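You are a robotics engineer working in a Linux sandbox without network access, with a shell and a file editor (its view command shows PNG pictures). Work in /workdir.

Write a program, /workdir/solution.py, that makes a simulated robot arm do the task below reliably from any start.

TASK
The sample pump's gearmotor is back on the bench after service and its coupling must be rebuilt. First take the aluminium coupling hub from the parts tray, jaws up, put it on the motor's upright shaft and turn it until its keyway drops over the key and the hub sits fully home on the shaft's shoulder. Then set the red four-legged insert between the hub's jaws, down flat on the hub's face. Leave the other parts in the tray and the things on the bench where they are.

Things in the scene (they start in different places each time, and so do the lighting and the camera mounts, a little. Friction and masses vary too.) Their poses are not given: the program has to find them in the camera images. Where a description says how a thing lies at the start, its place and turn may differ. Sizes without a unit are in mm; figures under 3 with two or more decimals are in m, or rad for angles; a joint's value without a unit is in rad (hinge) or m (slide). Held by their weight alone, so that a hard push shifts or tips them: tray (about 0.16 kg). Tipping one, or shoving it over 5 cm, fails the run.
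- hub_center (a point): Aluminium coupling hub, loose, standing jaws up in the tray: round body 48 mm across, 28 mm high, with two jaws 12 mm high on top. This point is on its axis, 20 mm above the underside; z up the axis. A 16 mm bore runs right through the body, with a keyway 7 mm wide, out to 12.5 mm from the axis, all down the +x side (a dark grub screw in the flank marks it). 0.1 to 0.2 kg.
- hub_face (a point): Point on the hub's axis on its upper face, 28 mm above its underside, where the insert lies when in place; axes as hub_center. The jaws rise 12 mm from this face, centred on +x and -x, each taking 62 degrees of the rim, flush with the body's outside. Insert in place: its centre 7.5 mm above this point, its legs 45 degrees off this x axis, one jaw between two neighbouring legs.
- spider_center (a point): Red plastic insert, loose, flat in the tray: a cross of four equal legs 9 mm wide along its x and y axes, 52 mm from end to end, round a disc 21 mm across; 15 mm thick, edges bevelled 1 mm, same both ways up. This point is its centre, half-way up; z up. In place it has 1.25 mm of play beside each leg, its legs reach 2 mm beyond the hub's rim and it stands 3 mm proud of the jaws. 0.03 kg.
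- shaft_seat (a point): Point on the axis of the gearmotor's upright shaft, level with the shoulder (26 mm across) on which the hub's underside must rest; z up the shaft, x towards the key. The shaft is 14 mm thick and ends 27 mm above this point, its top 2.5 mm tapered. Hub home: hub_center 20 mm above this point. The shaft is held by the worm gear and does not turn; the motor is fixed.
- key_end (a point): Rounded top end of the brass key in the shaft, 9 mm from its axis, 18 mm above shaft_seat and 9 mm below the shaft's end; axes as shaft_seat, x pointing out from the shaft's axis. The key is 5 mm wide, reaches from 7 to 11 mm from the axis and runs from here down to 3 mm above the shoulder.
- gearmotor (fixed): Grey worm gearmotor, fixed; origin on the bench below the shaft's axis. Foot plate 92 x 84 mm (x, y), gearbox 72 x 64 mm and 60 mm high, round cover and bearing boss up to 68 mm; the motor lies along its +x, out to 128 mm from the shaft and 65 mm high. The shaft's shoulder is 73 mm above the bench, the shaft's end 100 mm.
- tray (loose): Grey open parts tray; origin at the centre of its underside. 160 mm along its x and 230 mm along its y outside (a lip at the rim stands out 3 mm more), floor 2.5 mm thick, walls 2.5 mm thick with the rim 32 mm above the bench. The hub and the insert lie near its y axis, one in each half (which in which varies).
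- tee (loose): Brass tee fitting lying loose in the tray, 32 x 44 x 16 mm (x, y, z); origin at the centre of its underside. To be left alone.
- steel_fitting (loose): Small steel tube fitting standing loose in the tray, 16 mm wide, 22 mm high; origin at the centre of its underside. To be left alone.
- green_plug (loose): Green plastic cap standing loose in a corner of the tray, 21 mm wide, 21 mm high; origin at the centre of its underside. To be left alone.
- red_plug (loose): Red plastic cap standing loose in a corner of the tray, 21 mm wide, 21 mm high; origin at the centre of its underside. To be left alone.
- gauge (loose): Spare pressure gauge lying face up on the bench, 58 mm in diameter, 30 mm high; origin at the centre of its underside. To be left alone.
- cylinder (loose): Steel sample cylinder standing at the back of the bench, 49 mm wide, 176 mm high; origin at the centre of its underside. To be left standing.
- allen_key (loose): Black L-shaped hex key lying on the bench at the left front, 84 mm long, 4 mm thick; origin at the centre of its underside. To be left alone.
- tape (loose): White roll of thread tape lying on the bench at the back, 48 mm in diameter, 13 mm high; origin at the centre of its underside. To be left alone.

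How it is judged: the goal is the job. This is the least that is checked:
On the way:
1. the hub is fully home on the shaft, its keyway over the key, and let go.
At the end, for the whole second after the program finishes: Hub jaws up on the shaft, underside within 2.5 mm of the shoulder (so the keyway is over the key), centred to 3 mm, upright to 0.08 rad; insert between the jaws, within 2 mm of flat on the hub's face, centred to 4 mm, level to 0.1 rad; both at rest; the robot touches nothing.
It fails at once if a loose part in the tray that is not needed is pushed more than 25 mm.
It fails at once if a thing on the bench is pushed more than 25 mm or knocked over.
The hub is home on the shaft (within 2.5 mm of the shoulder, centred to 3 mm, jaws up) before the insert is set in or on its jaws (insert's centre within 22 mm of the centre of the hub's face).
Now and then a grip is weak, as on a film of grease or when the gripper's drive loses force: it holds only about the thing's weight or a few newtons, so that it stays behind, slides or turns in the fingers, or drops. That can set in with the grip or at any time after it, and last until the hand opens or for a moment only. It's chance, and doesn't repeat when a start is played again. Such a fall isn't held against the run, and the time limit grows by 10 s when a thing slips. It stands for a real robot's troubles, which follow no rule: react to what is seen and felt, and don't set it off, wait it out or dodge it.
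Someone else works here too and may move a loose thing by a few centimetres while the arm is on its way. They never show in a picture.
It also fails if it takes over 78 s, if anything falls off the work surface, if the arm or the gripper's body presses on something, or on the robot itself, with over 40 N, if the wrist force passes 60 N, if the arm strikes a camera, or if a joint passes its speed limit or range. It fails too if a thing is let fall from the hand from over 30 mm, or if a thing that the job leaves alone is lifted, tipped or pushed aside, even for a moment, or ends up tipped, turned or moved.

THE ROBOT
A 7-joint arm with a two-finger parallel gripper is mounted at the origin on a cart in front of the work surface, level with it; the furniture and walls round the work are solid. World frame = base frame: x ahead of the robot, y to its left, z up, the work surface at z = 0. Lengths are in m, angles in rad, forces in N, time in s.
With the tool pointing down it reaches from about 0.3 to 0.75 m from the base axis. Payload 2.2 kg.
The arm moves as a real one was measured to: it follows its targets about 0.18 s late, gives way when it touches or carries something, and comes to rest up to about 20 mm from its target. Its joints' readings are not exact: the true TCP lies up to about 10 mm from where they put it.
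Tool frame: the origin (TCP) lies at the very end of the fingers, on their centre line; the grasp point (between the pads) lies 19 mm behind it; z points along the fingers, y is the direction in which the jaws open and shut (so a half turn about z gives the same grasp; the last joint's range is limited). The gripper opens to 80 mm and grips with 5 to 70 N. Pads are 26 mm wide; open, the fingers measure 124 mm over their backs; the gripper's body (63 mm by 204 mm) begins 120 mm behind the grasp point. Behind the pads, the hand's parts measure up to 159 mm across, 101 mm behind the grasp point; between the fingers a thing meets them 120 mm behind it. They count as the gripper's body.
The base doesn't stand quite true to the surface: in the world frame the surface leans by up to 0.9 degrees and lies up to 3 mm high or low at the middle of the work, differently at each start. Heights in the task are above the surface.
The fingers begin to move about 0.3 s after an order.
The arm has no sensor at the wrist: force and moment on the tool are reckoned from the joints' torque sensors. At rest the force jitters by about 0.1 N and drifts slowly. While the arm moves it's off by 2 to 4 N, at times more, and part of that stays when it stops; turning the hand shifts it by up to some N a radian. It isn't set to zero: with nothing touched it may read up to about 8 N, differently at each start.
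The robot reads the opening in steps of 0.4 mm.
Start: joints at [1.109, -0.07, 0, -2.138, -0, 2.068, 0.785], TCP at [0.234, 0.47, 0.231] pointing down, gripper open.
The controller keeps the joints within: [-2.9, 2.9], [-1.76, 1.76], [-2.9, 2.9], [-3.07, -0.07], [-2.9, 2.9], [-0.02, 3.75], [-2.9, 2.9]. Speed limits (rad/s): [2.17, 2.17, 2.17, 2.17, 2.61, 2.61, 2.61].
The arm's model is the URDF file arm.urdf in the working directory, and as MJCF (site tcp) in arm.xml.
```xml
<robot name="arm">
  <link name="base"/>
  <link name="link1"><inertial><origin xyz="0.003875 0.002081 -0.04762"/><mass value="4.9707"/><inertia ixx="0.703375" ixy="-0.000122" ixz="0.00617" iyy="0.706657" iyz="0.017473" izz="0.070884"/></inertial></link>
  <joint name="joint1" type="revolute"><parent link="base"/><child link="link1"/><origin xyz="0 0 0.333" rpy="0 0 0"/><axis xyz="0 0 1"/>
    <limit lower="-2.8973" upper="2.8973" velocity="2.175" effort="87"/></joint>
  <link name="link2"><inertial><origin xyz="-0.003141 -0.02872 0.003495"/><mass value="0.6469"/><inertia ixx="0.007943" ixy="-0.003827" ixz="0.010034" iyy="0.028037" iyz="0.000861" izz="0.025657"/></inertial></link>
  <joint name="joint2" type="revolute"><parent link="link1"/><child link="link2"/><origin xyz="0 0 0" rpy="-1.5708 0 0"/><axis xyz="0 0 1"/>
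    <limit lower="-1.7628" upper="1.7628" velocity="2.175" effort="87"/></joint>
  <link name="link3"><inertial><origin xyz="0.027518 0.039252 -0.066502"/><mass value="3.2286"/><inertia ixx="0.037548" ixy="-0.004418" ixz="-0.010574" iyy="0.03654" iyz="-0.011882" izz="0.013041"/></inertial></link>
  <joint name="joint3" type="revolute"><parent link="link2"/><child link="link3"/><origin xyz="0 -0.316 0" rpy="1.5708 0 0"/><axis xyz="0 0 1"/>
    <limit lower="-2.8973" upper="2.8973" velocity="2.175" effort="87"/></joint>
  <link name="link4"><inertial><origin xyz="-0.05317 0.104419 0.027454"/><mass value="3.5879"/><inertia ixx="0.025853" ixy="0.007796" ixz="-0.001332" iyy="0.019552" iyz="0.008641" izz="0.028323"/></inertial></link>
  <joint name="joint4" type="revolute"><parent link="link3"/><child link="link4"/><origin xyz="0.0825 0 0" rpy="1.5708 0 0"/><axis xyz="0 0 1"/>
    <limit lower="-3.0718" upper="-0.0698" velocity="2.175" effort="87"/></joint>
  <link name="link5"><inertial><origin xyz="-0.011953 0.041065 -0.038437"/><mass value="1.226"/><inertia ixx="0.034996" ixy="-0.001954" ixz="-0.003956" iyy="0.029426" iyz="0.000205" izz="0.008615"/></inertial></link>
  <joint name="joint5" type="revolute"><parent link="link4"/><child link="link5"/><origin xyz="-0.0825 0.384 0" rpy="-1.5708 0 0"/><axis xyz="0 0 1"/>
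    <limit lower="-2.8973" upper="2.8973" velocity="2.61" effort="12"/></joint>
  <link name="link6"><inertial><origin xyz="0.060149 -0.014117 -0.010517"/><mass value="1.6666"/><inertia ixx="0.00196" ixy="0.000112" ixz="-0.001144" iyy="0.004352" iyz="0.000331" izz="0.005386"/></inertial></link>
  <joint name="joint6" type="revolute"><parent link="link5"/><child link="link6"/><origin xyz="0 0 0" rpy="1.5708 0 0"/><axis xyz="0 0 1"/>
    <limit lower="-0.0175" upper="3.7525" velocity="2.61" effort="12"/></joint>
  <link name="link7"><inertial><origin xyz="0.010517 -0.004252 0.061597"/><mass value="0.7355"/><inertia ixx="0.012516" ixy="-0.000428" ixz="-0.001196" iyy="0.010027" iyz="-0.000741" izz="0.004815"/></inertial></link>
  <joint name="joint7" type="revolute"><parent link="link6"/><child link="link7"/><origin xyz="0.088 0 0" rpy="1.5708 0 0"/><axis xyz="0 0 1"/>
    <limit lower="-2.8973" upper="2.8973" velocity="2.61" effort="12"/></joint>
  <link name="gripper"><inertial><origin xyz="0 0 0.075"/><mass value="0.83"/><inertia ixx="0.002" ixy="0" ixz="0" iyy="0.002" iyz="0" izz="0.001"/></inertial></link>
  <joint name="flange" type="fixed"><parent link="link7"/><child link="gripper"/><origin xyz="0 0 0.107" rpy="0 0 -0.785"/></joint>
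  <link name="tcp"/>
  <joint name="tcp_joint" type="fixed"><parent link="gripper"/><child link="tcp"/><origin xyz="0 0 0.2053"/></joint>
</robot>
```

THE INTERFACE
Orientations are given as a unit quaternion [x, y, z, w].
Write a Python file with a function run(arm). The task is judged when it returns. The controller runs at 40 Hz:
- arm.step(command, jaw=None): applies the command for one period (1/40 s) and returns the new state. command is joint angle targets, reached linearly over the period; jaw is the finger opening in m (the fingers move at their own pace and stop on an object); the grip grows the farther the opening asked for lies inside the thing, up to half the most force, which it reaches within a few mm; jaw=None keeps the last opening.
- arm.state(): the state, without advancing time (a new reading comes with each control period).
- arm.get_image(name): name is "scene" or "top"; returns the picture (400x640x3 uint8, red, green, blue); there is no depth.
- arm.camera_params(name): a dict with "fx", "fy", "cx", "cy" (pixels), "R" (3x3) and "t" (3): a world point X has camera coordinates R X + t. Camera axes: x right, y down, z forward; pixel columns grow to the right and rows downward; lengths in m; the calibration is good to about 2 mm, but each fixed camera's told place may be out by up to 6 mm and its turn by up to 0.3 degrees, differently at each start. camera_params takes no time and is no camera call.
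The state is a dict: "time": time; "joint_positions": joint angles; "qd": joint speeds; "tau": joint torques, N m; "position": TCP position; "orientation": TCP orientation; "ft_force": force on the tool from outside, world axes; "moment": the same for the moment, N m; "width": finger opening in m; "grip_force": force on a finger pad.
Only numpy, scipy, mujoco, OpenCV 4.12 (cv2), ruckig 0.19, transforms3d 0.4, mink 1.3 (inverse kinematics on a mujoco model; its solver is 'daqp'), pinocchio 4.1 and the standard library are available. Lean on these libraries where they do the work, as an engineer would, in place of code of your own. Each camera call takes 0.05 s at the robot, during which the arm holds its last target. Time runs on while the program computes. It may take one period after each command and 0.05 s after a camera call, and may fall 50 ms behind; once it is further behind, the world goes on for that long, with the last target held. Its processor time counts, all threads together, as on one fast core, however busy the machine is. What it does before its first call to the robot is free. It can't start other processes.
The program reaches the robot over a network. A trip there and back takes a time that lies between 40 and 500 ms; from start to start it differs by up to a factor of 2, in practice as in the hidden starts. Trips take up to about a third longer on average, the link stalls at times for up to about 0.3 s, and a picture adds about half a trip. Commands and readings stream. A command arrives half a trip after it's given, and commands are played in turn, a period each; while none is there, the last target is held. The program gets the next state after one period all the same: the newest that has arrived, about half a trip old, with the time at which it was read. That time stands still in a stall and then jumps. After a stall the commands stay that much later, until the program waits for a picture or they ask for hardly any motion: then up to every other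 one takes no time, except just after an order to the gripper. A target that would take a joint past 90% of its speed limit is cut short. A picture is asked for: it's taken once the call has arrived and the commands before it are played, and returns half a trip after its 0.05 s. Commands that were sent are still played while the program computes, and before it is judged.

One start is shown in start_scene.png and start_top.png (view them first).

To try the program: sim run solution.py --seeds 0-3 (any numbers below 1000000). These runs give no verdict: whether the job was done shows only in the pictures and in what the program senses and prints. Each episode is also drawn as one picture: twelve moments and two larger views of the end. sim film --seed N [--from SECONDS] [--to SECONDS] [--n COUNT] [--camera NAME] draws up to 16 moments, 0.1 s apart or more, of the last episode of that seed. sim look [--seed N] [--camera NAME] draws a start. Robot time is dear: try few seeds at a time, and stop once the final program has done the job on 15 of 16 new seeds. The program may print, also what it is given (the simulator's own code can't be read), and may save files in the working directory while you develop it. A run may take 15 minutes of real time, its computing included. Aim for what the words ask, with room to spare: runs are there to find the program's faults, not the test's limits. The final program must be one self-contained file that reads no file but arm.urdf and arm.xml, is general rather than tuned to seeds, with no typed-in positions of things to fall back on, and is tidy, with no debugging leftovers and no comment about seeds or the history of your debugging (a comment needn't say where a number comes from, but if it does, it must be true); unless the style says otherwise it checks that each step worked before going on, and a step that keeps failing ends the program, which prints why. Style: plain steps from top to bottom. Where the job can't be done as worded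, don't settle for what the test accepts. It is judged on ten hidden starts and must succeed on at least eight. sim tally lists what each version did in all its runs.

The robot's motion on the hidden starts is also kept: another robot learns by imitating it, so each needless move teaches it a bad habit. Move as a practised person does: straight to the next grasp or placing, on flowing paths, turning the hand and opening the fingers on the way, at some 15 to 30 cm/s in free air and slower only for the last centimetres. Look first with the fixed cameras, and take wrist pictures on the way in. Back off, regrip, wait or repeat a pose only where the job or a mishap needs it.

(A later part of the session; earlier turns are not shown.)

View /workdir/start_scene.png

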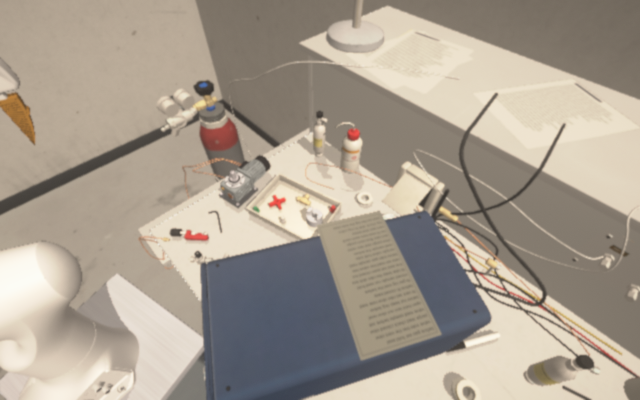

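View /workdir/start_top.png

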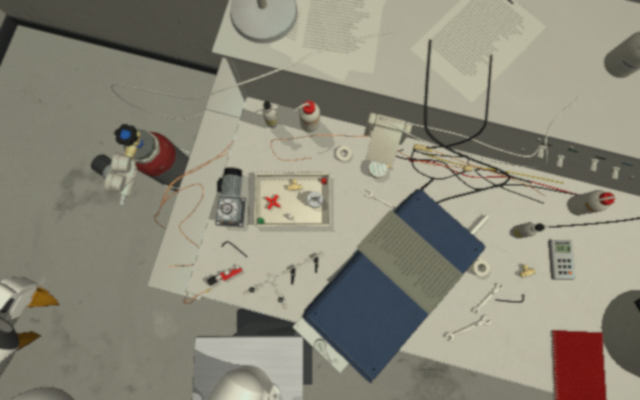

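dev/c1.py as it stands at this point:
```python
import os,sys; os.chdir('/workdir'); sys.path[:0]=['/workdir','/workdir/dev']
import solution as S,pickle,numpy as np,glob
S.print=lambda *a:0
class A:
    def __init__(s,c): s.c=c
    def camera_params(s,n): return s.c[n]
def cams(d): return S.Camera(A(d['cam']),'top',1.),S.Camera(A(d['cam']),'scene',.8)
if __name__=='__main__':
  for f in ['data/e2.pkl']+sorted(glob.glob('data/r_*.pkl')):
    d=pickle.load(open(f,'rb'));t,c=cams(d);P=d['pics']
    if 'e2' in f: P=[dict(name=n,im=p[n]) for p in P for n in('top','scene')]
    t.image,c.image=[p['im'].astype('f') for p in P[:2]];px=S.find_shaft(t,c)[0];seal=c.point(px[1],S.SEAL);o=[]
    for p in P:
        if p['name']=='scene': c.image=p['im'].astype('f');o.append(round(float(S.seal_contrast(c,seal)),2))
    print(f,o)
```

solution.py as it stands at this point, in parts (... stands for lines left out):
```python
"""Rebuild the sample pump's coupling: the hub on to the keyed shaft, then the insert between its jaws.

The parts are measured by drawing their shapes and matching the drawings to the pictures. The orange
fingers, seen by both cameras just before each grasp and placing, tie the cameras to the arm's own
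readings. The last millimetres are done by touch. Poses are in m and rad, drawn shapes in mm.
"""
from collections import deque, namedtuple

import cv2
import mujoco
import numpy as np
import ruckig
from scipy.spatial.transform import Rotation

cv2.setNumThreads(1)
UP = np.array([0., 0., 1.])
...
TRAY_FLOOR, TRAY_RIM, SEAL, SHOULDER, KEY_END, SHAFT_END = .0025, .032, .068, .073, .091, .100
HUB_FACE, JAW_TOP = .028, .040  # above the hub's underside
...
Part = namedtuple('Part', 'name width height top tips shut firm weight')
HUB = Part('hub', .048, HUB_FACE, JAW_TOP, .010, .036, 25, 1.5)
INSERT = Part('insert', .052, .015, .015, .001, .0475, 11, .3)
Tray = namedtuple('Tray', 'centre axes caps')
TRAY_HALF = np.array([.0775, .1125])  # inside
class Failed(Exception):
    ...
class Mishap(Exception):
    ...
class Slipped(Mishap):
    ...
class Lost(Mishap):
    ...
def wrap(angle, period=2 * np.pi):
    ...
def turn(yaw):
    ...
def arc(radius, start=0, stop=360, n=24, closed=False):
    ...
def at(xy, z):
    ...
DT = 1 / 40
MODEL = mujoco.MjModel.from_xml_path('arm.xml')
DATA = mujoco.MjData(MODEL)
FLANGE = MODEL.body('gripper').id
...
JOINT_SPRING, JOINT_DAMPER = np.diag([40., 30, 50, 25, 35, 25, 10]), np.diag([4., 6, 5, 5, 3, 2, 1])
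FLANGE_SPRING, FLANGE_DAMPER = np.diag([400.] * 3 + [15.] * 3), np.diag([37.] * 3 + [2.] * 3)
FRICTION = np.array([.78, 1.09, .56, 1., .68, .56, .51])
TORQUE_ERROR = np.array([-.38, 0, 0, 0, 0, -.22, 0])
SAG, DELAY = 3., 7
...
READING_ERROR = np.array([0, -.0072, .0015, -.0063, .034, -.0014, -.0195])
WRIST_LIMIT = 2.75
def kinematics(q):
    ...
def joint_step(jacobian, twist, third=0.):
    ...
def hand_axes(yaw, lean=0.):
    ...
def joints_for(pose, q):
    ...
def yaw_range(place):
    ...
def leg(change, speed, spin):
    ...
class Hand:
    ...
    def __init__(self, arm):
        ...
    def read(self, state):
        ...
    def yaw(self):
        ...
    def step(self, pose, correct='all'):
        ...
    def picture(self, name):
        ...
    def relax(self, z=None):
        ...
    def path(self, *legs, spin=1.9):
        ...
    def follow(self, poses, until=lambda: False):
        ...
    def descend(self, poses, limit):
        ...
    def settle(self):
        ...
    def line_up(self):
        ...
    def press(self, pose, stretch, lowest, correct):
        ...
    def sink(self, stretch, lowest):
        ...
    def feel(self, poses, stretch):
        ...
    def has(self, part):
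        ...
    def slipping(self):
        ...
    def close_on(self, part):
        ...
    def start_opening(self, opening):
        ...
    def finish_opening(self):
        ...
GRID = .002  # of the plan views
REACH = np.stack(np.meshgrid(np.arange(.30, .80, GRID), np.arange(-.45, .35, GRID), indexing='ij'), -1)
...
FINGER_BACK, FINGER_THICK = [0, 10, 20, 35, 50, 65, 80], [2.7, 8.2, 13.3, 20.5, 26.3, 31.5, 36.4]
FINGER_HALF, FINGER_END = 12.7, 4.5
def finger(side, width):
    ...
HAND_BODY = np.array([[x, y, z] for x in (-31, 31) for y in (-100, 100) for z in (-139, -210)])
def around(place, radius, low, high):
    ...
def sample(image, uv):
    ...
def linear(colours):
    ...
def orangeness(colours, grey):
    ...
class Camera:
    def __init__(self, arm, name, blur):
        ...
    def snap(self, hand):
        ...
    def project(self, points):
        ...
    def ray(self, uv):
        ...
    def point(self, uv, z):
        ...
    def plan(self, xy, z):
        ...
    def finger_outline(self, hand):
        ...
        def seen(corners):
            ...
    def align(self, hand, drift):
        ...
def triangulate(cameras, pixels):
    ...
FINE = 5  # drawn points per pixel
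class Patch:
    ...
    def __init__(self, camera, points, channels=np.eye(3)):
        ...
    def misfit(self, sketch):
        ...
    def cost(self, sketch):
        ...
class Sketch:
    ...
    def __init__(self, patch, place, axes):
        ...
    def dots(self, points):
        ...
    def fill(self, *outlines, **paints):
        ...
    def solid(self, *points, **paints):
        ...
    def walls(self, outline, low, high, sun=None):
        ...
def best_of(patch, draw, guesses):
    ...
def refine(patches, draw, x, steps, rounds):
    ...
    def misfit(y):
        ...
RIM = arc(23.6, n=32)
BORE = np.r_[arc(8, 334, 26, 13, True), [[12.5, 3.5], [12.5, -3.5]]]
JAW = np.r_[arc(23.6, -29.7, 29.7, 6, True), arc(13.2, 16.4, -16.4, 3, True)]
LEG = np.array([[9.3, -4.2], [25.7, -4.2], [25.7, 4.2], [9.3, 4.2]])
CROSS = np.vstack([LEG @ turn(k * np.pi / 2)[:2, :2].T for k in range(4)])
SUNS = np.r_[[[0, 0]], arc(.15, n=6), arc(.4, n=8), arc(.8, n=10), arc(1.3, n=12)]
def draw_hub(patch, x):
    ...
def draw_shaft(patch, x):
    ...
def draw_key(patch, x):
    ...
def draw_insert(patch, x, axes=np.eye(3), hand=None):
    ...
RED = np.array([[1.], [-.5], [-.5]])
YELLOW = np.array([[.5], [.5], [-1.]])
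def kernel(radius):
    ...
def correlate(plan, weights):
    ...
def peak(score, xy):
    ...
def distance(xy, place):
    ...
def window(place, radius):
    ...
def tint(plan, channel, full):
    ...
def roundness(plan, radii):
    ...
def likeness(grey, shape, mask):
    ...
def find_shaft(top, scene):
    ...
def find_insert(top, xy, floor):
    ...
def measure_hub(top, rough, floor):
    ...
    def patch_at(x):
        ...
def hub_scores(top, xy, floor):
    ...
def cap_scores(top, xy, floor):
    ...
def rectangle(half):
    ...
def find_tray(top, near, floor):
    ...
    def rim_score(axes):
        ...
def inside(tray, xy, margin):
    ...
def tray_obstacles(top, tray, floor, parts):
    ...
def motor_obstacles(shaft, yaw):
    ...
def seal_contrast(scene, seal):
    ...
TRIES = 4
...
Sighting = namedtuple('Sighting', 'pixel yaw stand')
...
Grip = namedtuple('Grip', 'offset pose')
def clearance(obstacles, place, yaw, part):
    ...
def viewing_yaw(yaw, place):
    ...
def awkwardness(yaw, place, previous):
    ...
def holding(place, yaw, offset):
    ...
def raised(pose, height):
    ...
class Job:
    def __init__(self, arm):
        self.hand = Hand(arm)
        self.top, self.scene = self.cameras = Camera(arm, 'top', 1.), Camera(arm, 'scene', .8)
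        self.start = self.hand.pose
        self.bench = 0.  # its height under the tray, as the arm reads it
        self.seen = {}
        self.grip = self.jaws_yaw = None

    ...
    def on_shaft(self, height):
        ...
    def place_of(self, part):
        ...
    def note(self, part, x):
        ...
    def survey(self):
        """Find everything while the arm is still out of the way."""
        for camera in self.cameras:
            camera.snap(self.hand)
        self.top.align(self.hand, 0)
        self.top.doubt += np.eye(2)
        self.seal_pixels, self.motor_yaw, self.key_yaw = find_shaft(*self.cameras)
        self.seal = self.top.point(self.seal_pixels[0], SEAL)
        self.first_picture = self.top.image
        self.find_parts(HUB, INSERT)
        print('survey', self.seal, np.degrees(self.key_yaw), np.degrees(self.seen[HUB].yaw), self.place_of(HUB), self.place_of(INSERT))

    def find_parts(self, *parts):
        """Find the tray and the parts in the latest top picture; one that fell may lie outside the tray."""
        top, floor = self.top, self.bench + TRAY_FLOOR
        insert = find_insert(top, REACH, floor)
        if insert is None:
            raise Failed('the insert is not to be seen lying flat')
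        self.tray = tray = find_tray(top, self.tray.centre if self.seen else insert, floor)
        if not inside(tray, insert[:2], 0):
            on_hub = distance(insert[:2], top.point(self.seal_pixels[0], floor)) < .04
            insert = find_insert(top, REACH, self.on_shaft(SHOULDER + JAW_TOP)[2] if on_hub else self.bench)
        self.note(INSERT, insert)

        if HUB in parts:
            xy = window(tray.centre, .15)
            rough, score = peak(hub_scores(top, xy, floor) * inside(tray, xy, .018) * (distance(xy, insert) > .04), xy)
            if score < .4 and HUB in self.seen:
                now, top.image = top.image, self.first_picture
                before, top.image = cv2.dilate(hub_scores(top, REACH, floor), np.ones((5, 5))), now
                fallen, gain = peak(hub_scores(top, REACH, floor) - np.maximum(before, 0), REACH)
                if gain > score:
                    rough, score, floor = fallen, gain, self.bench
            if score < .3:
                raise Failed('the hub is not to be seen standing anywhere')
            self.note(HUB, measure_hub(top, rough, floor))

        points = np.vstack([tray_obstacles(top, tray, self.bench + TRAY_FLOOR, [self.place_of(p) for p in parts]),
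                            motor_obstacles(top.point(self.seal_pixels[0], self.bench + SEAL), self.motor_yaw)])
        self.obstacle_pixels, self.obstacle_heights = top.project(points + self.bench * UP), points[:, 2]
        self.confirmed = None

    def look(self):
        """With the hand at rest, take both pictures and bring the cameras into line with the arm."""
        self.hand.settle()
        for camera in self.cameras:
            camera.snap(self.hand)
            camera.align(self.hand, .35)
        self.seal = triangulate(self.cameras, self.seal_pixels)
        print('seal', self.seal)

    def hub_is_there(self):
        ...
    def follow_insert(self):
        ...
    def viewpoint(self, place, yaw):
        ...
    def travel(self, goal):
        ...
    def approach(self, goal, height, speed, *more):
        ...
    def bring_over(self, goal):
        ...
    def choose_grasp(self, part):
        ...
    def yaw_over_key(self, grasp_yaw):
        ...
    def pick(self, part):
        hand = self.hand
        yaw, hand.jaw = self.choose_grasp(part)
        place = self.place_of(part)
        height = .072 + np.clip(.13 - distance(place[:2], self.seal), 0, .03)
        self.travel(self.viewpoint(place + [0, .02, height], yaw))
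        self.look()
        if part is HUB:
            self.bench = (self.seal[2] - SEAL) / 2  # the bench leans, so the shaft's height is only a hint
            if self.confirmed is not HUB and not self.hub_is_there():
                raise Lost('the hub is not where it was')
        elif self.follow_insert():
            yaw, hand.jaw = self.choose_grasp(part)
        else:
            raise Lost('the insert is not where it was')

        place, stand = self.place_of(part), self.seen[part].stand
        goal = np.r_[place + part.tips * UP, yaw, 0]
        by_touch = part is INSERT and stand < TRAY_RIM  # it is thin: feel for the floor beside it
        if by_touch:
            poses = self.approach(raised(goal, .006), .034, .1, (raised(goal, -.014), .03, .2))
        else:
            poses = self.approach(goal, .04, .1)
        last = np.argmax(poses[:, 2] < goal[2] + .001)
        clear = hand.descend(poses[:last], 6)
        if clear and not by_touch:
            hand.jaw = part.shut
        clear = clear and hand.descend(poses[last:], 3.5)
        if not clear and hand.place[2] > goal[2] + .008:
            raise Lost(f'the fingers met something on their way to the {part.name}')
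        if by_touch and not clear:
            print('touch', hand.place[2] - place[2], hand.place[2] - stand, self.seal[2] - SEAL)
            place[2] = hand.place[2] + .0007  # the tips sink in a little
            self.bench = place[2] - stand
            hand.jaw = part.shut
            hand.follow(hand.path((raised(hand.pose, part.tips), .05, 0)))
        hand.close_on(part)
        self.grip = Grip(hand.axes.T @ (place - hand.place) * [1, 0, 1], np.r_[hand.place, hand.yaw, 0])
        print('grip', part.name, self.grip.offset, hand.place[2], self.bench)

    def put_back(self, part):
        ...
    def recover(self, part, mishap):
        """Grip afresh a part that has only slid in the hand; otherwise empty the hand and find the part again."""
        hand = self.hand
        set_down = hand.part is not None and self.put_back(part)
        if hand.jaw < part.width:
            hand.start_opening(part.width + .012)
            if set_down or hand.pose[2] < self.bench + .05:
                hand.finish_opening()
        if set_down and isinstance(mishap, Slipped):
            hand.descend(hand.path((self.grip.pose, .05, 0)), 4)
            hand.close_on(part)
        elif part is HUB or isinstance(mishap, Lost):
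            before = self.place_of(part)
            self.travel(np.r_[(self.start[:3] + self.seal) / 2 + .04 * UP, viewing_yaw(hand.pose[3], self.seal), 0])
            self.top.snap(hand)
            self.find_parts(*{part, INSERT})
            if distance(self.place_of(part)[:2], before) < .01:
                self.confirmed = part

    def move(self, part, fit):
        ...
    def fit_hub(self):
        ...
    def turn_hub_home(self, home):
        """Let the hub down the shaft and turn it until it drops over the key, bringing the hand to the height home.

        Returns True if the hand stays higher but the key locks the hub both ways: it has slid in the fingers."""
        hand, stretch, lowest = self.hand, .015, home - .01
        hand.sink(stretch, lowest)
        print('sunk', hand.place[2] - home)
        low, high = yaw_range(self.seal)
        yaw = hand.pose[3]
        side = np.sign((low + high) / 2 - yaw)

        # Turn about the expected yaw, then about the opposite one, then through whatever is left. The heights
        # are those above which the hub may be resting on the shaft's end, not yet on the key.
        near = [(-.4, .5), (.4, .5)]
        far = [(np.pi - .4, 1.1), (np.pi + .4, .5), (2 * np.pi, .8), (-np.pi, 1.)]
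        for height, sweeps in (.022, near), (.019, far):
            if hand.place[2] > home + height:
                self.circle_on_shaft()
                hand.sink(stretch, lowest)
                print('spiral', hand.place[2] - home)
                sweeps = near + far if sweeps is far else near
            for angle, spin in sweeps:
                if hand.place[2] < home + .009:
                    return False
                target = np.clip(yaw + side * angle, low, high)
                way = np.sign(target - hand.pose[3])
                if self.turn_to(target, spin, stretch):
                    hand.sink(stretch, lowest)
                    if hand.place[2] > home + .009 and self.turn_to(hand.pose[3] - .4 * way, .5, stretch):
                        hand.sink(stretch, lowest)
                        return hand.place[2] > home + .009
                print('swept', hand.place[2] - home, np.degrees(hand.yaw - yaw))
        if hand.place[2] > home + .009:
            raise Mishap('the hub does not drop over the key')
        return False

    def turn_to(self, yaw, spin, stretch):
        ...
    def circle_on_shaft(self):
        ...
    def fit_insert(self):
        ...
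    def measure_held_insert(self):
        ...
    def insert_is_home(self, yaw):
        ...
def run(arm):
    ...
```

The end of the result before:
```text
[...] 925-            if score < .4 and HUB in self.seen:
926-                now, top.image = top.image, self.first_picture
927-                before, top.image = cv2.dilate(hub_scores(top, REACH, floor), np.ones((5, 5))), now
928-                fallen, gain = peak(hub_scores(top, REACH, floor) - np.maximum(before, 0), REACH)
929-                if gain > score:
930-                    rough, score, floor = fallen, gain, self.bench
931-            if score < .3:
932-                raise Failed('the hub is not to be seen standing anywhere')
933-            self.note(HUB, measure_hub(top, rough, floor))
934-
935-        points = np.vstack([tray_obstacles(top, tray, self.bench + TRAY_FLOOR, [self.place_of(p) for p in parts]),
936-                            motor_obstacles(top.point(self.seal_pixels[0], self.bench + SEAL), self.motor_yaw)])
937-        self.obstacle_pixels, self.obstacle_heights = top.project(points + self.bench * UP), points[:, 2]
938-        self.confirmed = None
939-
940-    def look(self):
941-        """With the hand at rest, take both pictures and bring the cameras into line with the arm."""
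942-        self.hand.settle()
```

```bash
cd /workdir && python - <<'E'
s=open('solution.py').read()
def rep(a,b,n=1):
    global s
    assert s.count(a)==n,(s.count(a),a)
    s=s.replace(a,b)
rep("(.022, near), (.019, far):","(.022, near), (.019, near[:1] + far):")
rep("                sweeps = near + far if sweeps is far else near\n","")
rep("""                        hand.sink(stretch, lowest)
                        return hand.place[2] > home + .009
""","""                        hand.sink(stretch, lowest)
                        if hand.place[2] < home + .022:
                            return hand.place[2] > home + .009
""")
open('solution.py','w').write(s)
E
cd dev; python - <<'E'
from c1 import *
for f in sorted(glob.glob('data/r_*.pkl')):
    d=pickle.load(open(f,'rb'));t,c=cams(d);P=d['pics']
    t.image=P[0]['im'].astype('f');c.image=[p for p in P if p['name']=='scene'][0]['im'].astype('f');px=S.find_shaft(t,c)[0];o=[]
    for p in P[1:]:
        if p['name']=='top' and (p['st']['position'][1]>.15 or p['st']['position'][1]<-.17):
            r=[]
            for n in 5,7:
                uv=px[0]+np.stack(np.mgrid[-n:n+1,-n:n+1],-1);a,b=(S.sample(im,uv).mean(-1).ravel() for im in(t.image,p['im'].astype('f')));r.append(round(np.corrcoef(a,b)[0,1].item(),2))
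            o.append((round(p['st']['time'],1),round(p['st']['position'][1].item(),2),r))
    print(f,o)
E
```

```text
data/r_0062_0.pkl [(4.8, -0.21, [0.82, 0.77])]
data/r_0e09_0.pkl [(1.1, 0.47, [1.0, 1.0]), (17.5, 0.23, [1.0, 1.0]), (17.7, 0.23, [1.0, 1.0]), (18.3, 0.23, [1.0, 1.0]), (23.5, 0.23, [1.0, 1.0]), (24.1, 0.23, [1.0, 1.0]), (25.4, 0.28, [1.0, 1.0]), (26.9, 0.23, [1.0, 1.0]), (27.4, 0.23, [1.0, 1.0])]
data/r_0e09_1.pkl [(1.1, 0.47, [1.0, 1.0]), (13.0, 0.23, [1.0, 1.0]), (13.6, 0.23, [1.0, 1.0])]
data/r_0e09_2.pkl [(1.1, 0.47, [1.0, 1.0])]
data/r_30af_0.pkl [(1.3, 0.47, [1.0, 1.0]), (4.8, -0.2, [1.0, 1.0]), (27.2, 0.24, [-0.28, -0.2])]
data/r_691e_0.pkl [(1.2, 0.47, [1.0, 1.0]), (14.7, -0.22, [-0.18, -0.27]), (20.3, -0.22, [-0.18, -0.27]), (24.9, -0.22, [-0.18, -0.27]), (29.9, -0.22, [-0.18, -0.27])]
data/r_691e_1.pkl [(1.2, 0.47, [1.0, 1.0]), (14.7, -0.22, [-0.16, -0.25])]
data/r_72f4_0.pkl [(1.3, 0.47, [1.0, 1.0]), (15.8, -0.26, [0.12, 0.35])]
data/r_8a2c_0.pkl [(1.2, 0.47, [1.0, 1.0]), (15.7, -0.23, [-0.11, 0.05])]
data/r_8db0_0.pkl [(1.2, 0.47, [1.0, 1.0])]
data/r_91ac_0.pkl [(1.2, 0.47, [1.0, 1.0]), (15.0, -0.26, [-0.12, 0.01])]
data/r_dc74_0.pkl [(14.4, -0.21, [-0.26, -0.24])]
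data/r_edea_0.pkl [(1.3, 0.47, [1.0, 1.0]), (14.2, -0.2, [0.06, -0.01]), (15.5, -0.22, [0.06, 0.03])]
data/r_f69d_0.pkl [(1.1, 0.47, [1.0, 1.0]), (4.8, -0.25, [1.0, 1.0]), (5.1, -0.25, [1.0, 1.0])]
data/r_f71b_0.pkl [(4.8, -0.23, [1.0, 1.0])]
data/r_fbf0_0.pkl [(1.1, 0.47, [1.0, 1.0]), (14.0, -0.21, [-0.39, -0.2])]
```

```bash
cd /workdir && python - <<'E'
s=open('solution.py').read()
def rep(a,b,n=1):
    global s
    assert s.count(a)==n,(s.count(a),a)
    s=s.replace(a,b)
a=s.index("        if HUB in parts:\n");b=s.index("        points = np.vstack([tray_obstacles")
s=s[:a]+'''        if HUB in parts:
            self.note(HUB, self.find_hub(insert))

'''+s[b:]
rep('''    def look(self):''','''    def find_hub(self, insert):
        """The hub's place and yaw: in the tray or, after a slip, on the shaft or the bench."""
        top, floor = self.top, self.bench + TRAY_FLOOR
        uv = self.seal_pixels[0] + np.stack(np.mgrid[-6:7, -6:7], -1)
        if np.corrcoef([sample(image, uv).mean(-1).ravel() for image in (self.first_picture, top.image)])[0, 1] < .6:
            return np.r_[self.on_shaft(SHOULDER + .007), self.key_yaw]  # a height that suits it home or on the key

        xy = window(self.tray.centre, .15)
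        scores = hub_scores(top, xy, floor) * inside(self.tray, xy, .018) * (distance(xy, insert) > .04)
        rough, score = peak(scores, xy)
        print('hub score', score, (scores * (distance(xy, rough) > .035)).max())
        if score < ROUND and HUB in self.seen:
            floor, before = self.bench, self.first_rings
            rough, score = peak(hub_scores(top, REACH, floor) * (before < .7 * ROUND), REACH)
        if score < ROUND:
            raise Failed('the hub is not to be seen standing anywhere')
        return measure_hub(top, rough, floor)

    def look(self):''')
rep("""        self.first_picture = self.top.image
""","""        self.first_picture = self.top.image
""")
rep("""            floor, before = self.bench, self.first_rings
""","""            floor, earlier = self.bench, copy(top)
            earlier.image = self.first_picture
            before = cv2.dilate(hub_scores(earlier, REACH, floor), np.ones((5, 5)))
""")
rep("from collections import deque, namedtuple\n","from collections import deque, namedtuple\nfrom copy import copy\n")
rep("TRIES = 4\n","TRIES = 4\nROUND = .45  # the least roundness that is taken for the hub\n")
rep("if self.confirmed is not HUB and not self.hub_is_there():","if self.seen[HUB].stand < SHOULDER and not self.confirmed and not self.hub_is_there():")
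rep("        self.confirmed = None\n","")
rep("""            if distance(self.place_of(part)[:2], before) < .01:
                self.confirmed = part
""","""            self.confirmed = distance(self.place_of(part)[:2], before) < .01
""")
rep("        self.seen = {}\n","        self.seen, self.confirmed = {}, False  # confirmed: a second clear view found the part unmoved\n")
open('solution.py','w').write(s)
E
cat dev/p6.py; python - <<'E'
import pickle
L=pickle.load(open('/workdir/data/looks.pkl','rb'));print(type(L),len(L),type(L[0]), L[0].keys() if hasattr(L[0],'keys') else [type(x) for x in L[0]])
E
```

```text
import os,sys; os.environ['OPENBLAS_NUM_THREADS']='1'; os.chdir('/workdir'); sys.path[:0]=['/workdir','/workdir/dev']
import solution as S, pickle, time, numpy as np, cv2, v
from multiprocessing import Pool
np.set_printoptions(precision=3,suppress=True,linewidth=170)
L=pickle.load(open('data/looks.pkl','rb'));R3=pickle.load(open('/tmp/p3.pkl','rb'))
class A:
    def __init__(s,o): s.o=o
    def camera_params(s,n): return s.o['cam'][n]
    def get_image(s,n): return s.o['im'][n]
    def state(s): return dict(position=np.array([0.23361751,0.46943126,0.22841634]),orientation=np.array([0.85016743,0.52650611,-0.00219337,0.00136047]),joint_positions=np.array([1.109,-.0654,0,-2.138,0,2.068,.785]),width=.0806)
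def one(s):
    S.print=lambda *a:0
    j=S.Job(A(L[s]));j.top.align=lambda h:0;t=time.process_time()
    try: j.survey()
    except S.Failed as e: return str(e),None
    t=time.process_time()-t;h=j.parts[S.HUB];i=j.parts[S.INSERT];g=j.hub_grasp();gi=j.insert_grasp()
    c=(h[:2]+i[:2])/2+[0,.04];im=v.rect(L[s]['im']['top'],L[s]['cam']['top'],c,.02,.2,.0012)[...,::-1].copy();f=lambda p:tuple((166.5-(p[1::-1]-c[::-1])/.0012).astype(int).tolist())
    for p in j.obstacles: cv2.circle(im,f(p),0,(255,0,0))
    for p,yaw,w in((h,g[0],.024),(i,gi[0],.026)):
        for sg in(1,-1): cv2.polylines(im,[np.array([f(p[:3]+S.turn(yaw)@[a,sg*b,0]) for a,b in[(-.012,w),(.012,w),(.012,w+.022),(-.012,w+.022)]])],1,(0,0,0))
    cv2.line(im,f(h),f(h[:3]+S.turn(h[3])@[.03,0,0]),(0,0,255));sp=j.top.point(j.seal_pixels[0],.02);cv2.line(im,f(sp),f(sp+S.turn(j.key)@[.04,0,0]),(0,255,255));cv2.putText(im,str(s),(5,15),0,.5,(0,0,0))
    q=R3[s][5];D=lambda a:round(np.degrees(a))
    return f'{t:.2f} key {D(S.wrap(j.key))} hub {D(h[3])%360} vs scene {q and D(S.wrap(h[3]-q[0][2]))} dpos {1e3*(h[:2]-R3[s][0][:2])} grasp {D(g[0])} {g[1]*1e3:.0f} placed {D(g[2])} ins {D(gi[0])} {gi[1]*1e3:.0f} scene-top {1e3*(j.scene.point(j.seal_pixels[1],S.SEAL)-j.seal)[:2]}',im
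if __name__=='__main__':
    R=Pool(4).map(one,range(len(L)))
    for s,r in enumerate(R): print(s,r[0])
    T=[r[1] for r in R if r[1] is not None];v.grid(T[:24],6);v.grid(T[24:48],6,'/tmp/b.png')
<class 'dict'> 48 <class 'dict'> dict_keys(['im', 'cam'])
```

```bash
cd /workdir/dev && cat > p7.py <<'E'
import os,sys; os.environ['OPENBLAS_NUM_THREADS']='1'; os.chdir('/workdir'); sys.path[:0]=['/workdir','/workdir/dev']
import solution as S, pickle, time, numpy as np, cv2, v
from multiprocessing import Pool
np.set_printoptions(precision=3,suppress=True,linewidth=170)
L=pickle.load(open(sys.argv[1] if len(sys.argv)>1 else 'data/looks.pkl','rb'))
class A:
    def __init__(s,o): s.o=o
    def camera_params(s,n): return s.o['cam'][n]
    def get_image(s,n): return s.o['im'][n]
    def state(s): return dict(joint_positions=np.array([1.109,-.0654,0,-2.138,0,2.068,.785]),width=.0806,ft_force=np.zeros(3))
def one(s):
    out=[];S.print=lambda *a:out.append(a)
    j=S.Job(A(L[s]));j.top.align=lambda *h:0
    try:
        j.survey();g=j.choose_grasp(S.HUB);gi=j.choose_grasp(S.INSERT)
    except S.Failed as e: return str(e)+str(out),None
    h,i=j.place_of(S.HUB),j.place_of(S.INSERT)
    c=(h[:2]+i[:2])/2+[0,.04];im=v.rect(L[s]['im']['top'],L[s]['cam']['top'],c,.02,.2,.0012)[...,::-1].copy();f=lambda p:tuple((166.5-(p[1::-1]-c[::-1])/.0012).astype(int).tolist())
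    for p in j.top.point(j.obstacle_pixels,j.obstacle_heights): cv2.circle(im,f(p),0,(255,0,0))
    for p,(yaw,w) in((h,g),(i,gi)):
        for sg in(1,-1): cv2.polylines(im,[np.array([f(p[:3]+S.turn(yaw)@[a,sg*b,0]) for a,b in[(-.0127,w/2),(.0127,w/2),(.0127,w/2+.012),(-.0127,w/2+.012)]])],1,(0,0,0))
    cv2.line(im,f(h),f(h[:3]+S.turn(j.seen[S.HUB].yaw)@[.03,0,0]),(0,0,255));sp=j.top.point(j.seal_pixels[0],.02);cv2.line(im,f(sp),f(sp+S.turn(j.key_yaw)@[.04,0,0]),(0,255,255));cv2.putText(im,str(s),(5,15),0,.5,(0,0,0))
    return ' '.join(f'{a[0]} {a[1]:.3f} {a[2]:.2f}' for a in out if a[0] in('hub score','room'))+f' hub {h[:2]} ins {i[:2]} shaft {j.seal[:2]}',im
if __name__=='__main__':
    R=Pool(4).map(one,range(len(L)))
    for s,r in enumerate(R): print(s,r[0])
    T=[r[1] for r in R if r[1] is not None];v.grid(T[:24],6);v.grid(T[24:48],6,'/tmp/b.png')
E
python p7.py
```

View /tmp/b.png

```text
0 hub score 0.776 0.35 room 0.019 48.57 room 0.020 71.85 hub [ 0.536 -0.251] ins [ 0.55  -0.141] shaft [0.618 0.034]
1 hub score 0.804 0.37 room 0.028 97.93 room 0.018 113.53 hub [ 0.516 -0.092] ins [ 0.514 -0.22 ] shaft [0.578 0.065]
2 hub score 0.856 0.38 room 0.018 72.23 room 0.017 99.58 hub [ 0.587 -0.231] ins [ 0.542 -0.118] shaft [0.603 0.053]
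3 hub score 0.843 0.39 room 0.018 63.01 room 0.022 132.14 hub [ 0.516 -0.124] ins [ 0.53  -0.242] shaft [0.57  0.038]
4 hub score 0.738 0.39 room 0.031 91.64 room 0.014 42.10 hub [ 0.569 -0.107] ins [ 0.558 -0.224] shaft [0.622 0.032]
5 hub score 0.851 0.37 room 0.024 -89.03 room 0.006 136.89 hub [ 0.568 -0.267] ins [ 0.552 -0.14 ] shaft [0.622 0.049]
6 hub score 0.485 0.40 room 0.019 21.24 room 0.014 83.86 hub [ 0.49  -0.081] ins [ 0.542 -0.176] shaft [ 0.641 -0.002]
7 hub score 0.863 0.37 room 0.025 91.98 room 0.012 107.48 hub [ 0.578 -0.105] ins [ 0.611 -0.217] shaft [0.638 0.041]
8 hub score 0.910 0.42 room 0.029 89.58 room 0.024 64.09 hub [ 0.577 -0.161] ins [ 0.568 -0.271] shaft [ 0.45  -0.018]
9 hub score 0.841 0.38 room 0.031 85.29 room 0.018 103.05 hub [ 0.517 -0.216] ins [ 0.51  -0.095] shaft [0.67  0.012]
10 hub score 0.891 0.38 room 0.021 33.95 room 0.020 43.42 hub [ 0.579 -0.175] ins [ 0.508 -0.27 ] shaft [0.607 0.033]
11 hub score 0.789 0.42 room 0.027 124.19 room 0.008 44.57 hub [ 0.594 -0.132] ins [ 0.614 -0.245] shaft [0.458 0.076]
12 hub score 0.892 0.35 room 0.025 90.43 room 0.018 105.85 hub [ 0.533 -0.14 ] ins [ 0.485 -0.046] shaft [0.647 0.029]
13 hub score 0.833 0.39 room 0.020 89.07 room 0.019 130.09 hub [ 0.581 -0.267] ins [ 0.518 -0.156] shaft [0.629 0.056]
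14 hub score 0.876 0.36 room 0.027 80.09 room 0.019 116.53 hub [ 0.547 -0.104] ins [ 0.515 -0.223] shaft [0.61  0.031]
15 hub score 0.663 0.35 room 0.018 130.04 room 0.019 103.50 hub [ 0.594 -0.13 ] ins [ 0.626 -0.261] shaft [0.612 0.033]
16 hub score 0.745 0.39 room 0.019 110.01 room 0.018 139.30 hub [ 0.639 -0.244] ins [ 0.578 -0.132] shaft [0.555 0.035]
17 hub score 0.880 0.38 room 0.021 95.05 room 0.017 78.31 hub [ 0.561 -0.129] ins [ 0.568 -0.259] shaft [ 0.54 -0.01]
18 hub score 0.835 0.39 room 0.023 -90.39 room 0.015 78.46 hub [ 0.596 -0.098] ins [ 0.616 -0.219] shaft [0.46  0.082]
19 hub score 0.868 0.36 room 0.023 76.02 room 0.019 64.68 hub [ 0.547 -0.087] ins [ 0.52  -0.206] shaft [0.555 0.05 ]
20 hub score 0.746 0.40 room 0.014 -96.20 room 0.019 158.76 hub [ 0.537 -0.205] ins [ 0.483 -0.098] shaft [0.656 0.001]
21 hub score 0.743 0.36 room 0.027 87.20 room 0.016 144.41 hub [ 0.555 -0.244] ins [ 0.568 -0.123] shaft [0.503 0.059]
22 hub score 0.873 0.37 room 0.035 91.25 room 0.017 66.90 hub [ 0.545 -0.135] ins [ 0.523 -0.255] shaft [0.519 0.036]
23 hub score 0.794 0.52 room 0.019 57.32 room 0.016 119.24 hub [ 0.609 -0.212] ins [ 0.566 -0.105] shaft [0.522 0.061]
24 hub score 0.547 0.37 room 0.018 74.62 room 0.015 12.27 hub [ 0.532 -0.155] ins [ 0.518 -0.039] shaft [0.668 0.008]
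25 hub score 0.794 0.40 room 0.019 87.11 room 0.019 101.13 hub [ 0.551 -0.15 ] ins [ 0.608 -0.253] shaft [0.499 0.031]
26 hub score 0.863 0.36 room 0.020 81.84 room 0.019 89.98 hub [ 0.507 -0.107] ins [ 0.528 -0.217] shaft [0.636 0.013]
27 hub score 0.762 0.42 room 0.021 108.66 room 0.020 106.83 hub [ 0.582 -0.205] ins [ 0.547 -0.08 ] shaft [0.525 0.059]
28 hub score 0.803 0.41 room 0.019 61.42 room 0.022 124.43 hub [ 0.514 -0.195] ins [ 0.51  -0.083] shaft [0.658 0.022]
29 hub score 0.868 0.40 room 0.019 71.24 room 0.020 100.00 hub [ 0.529 -0.131] ins [ 0.547 -0.257] shaft [0.584 0.01 ]
30 hub score 0.790 0.40 room 0.029 84.98 room 0.017 60.58 hub [ 0.531 -0.226] ins [ 0.548 -0.116] shaft [0.546 0.03 ]
31 hub score 0.888 0.39 room 0.020 95.94 room 0.011 74.51 hub [ 0.521 -0.139] ins [ 0.557 -0.25 ] shaft [0.568 0.026]
32 hub score 0.454 0.39 room 0.020 83.24 room 0.023 119.29 hub [ 0.554 -0.102] ins [ 0.592 -0.232] shaft [0.523 0.043]
33 hub score 0.716 0.43 room 0.020 57.73 room 0.006 89.78 hub [ 0.496 -0.115] ins [ 0.532 -0.236] shaft [0.622 0.03 ]
34 hub score 0.916 0.39 room 0.022 84.12 room 0.004 83.33 hub [ 0.593 -0.162] ins [ 0.605 -0.283] shaft [ 0.468 -0.035]
35 hub score 0.888 0.36 room 0.020 76.14 room 0.019 57.76 hub [ 0.523 -0.056] ins [ 0.501 -0.173] shaft [0.664 0.007]
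36 hub score 0.766 0.34 room 0.028 90.81 room 0.019 128.70 hub [ 0.53  -0.225] ins [ 0.503 -0.099] shaft [0.473 0.04 ]
37 hub score 0.839 0.40 room 0.031 72.24 room 0.015 51.38 hub [ 0.599 -0.235] ins [ 0.574 -0.131] shaft [0.61  0.048]
38 hub score 0.710 0.36 room 0.028 -85.81 room 0.011 55.64 hub [ 0.519 -0.123] ins [ 0.528 -0.251] shaft [0.61  0.039]
39 hub score 0.879 0.36 room 0.021 42.93 room 0.026 44.48 hub [ 0.58  -0.171] ins [ 0.563 -0.274] shaft [ 0.47  -0.004]
40 hub score 0.848 0.38 room 0.031 73.97 room 0.022 72.11 hub [ 0.554 -0.264] ins [ 0.579 -0.16 ] shaft [ 0.575 -0.007]
41 hub score 0.828 0.37 room 0.019 116.80 room 0.018 97.17 hub [ 0.594 -0.249] ins [ 0.529 -0.139] shaft [0.64  0.052]
42 hub score 0.827 0.41 room 0.020 72.00 room 0.015 75.46 hub [ 0.551 -0.128] ins [ 0.575 -0.261] shaft [ 0.549 -0.002]
43 hub score 0.912 0.40 room 0.018 60.02 room 0.015 55.75 hub [ 0.482 -0.117] ins [ 0.529 -0.211] shaft [0.653 0.013]
44 hub score 0.828 0.38 room 0.023 49.58 room 0.020 97.52 hub [ 0.533 -0.238] ins [ 0.518 -0.12 ] shaft [0.565 0.028]
45 hub score 0.784 0.47 room 0.029 76.77 room 0.014 25.30 hub [ 0.583 -0.116] ins [ 0.568 -0.227] shaft [0.504 0.033]
46 hub score 0.890 0.34 room 0.022 99.76 room 0.021 158.17 hub [ 0.513 -0.155] ins [ 0.486 -0.037] shaft [0.635 0.032]
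47 hub score 0.821 0.39 room 0.025 91.25 room 0.019 122.75 hub [ 0.542 -0.134] ins [ 0.476 -0.031] shaft [0.662 0.029]
```

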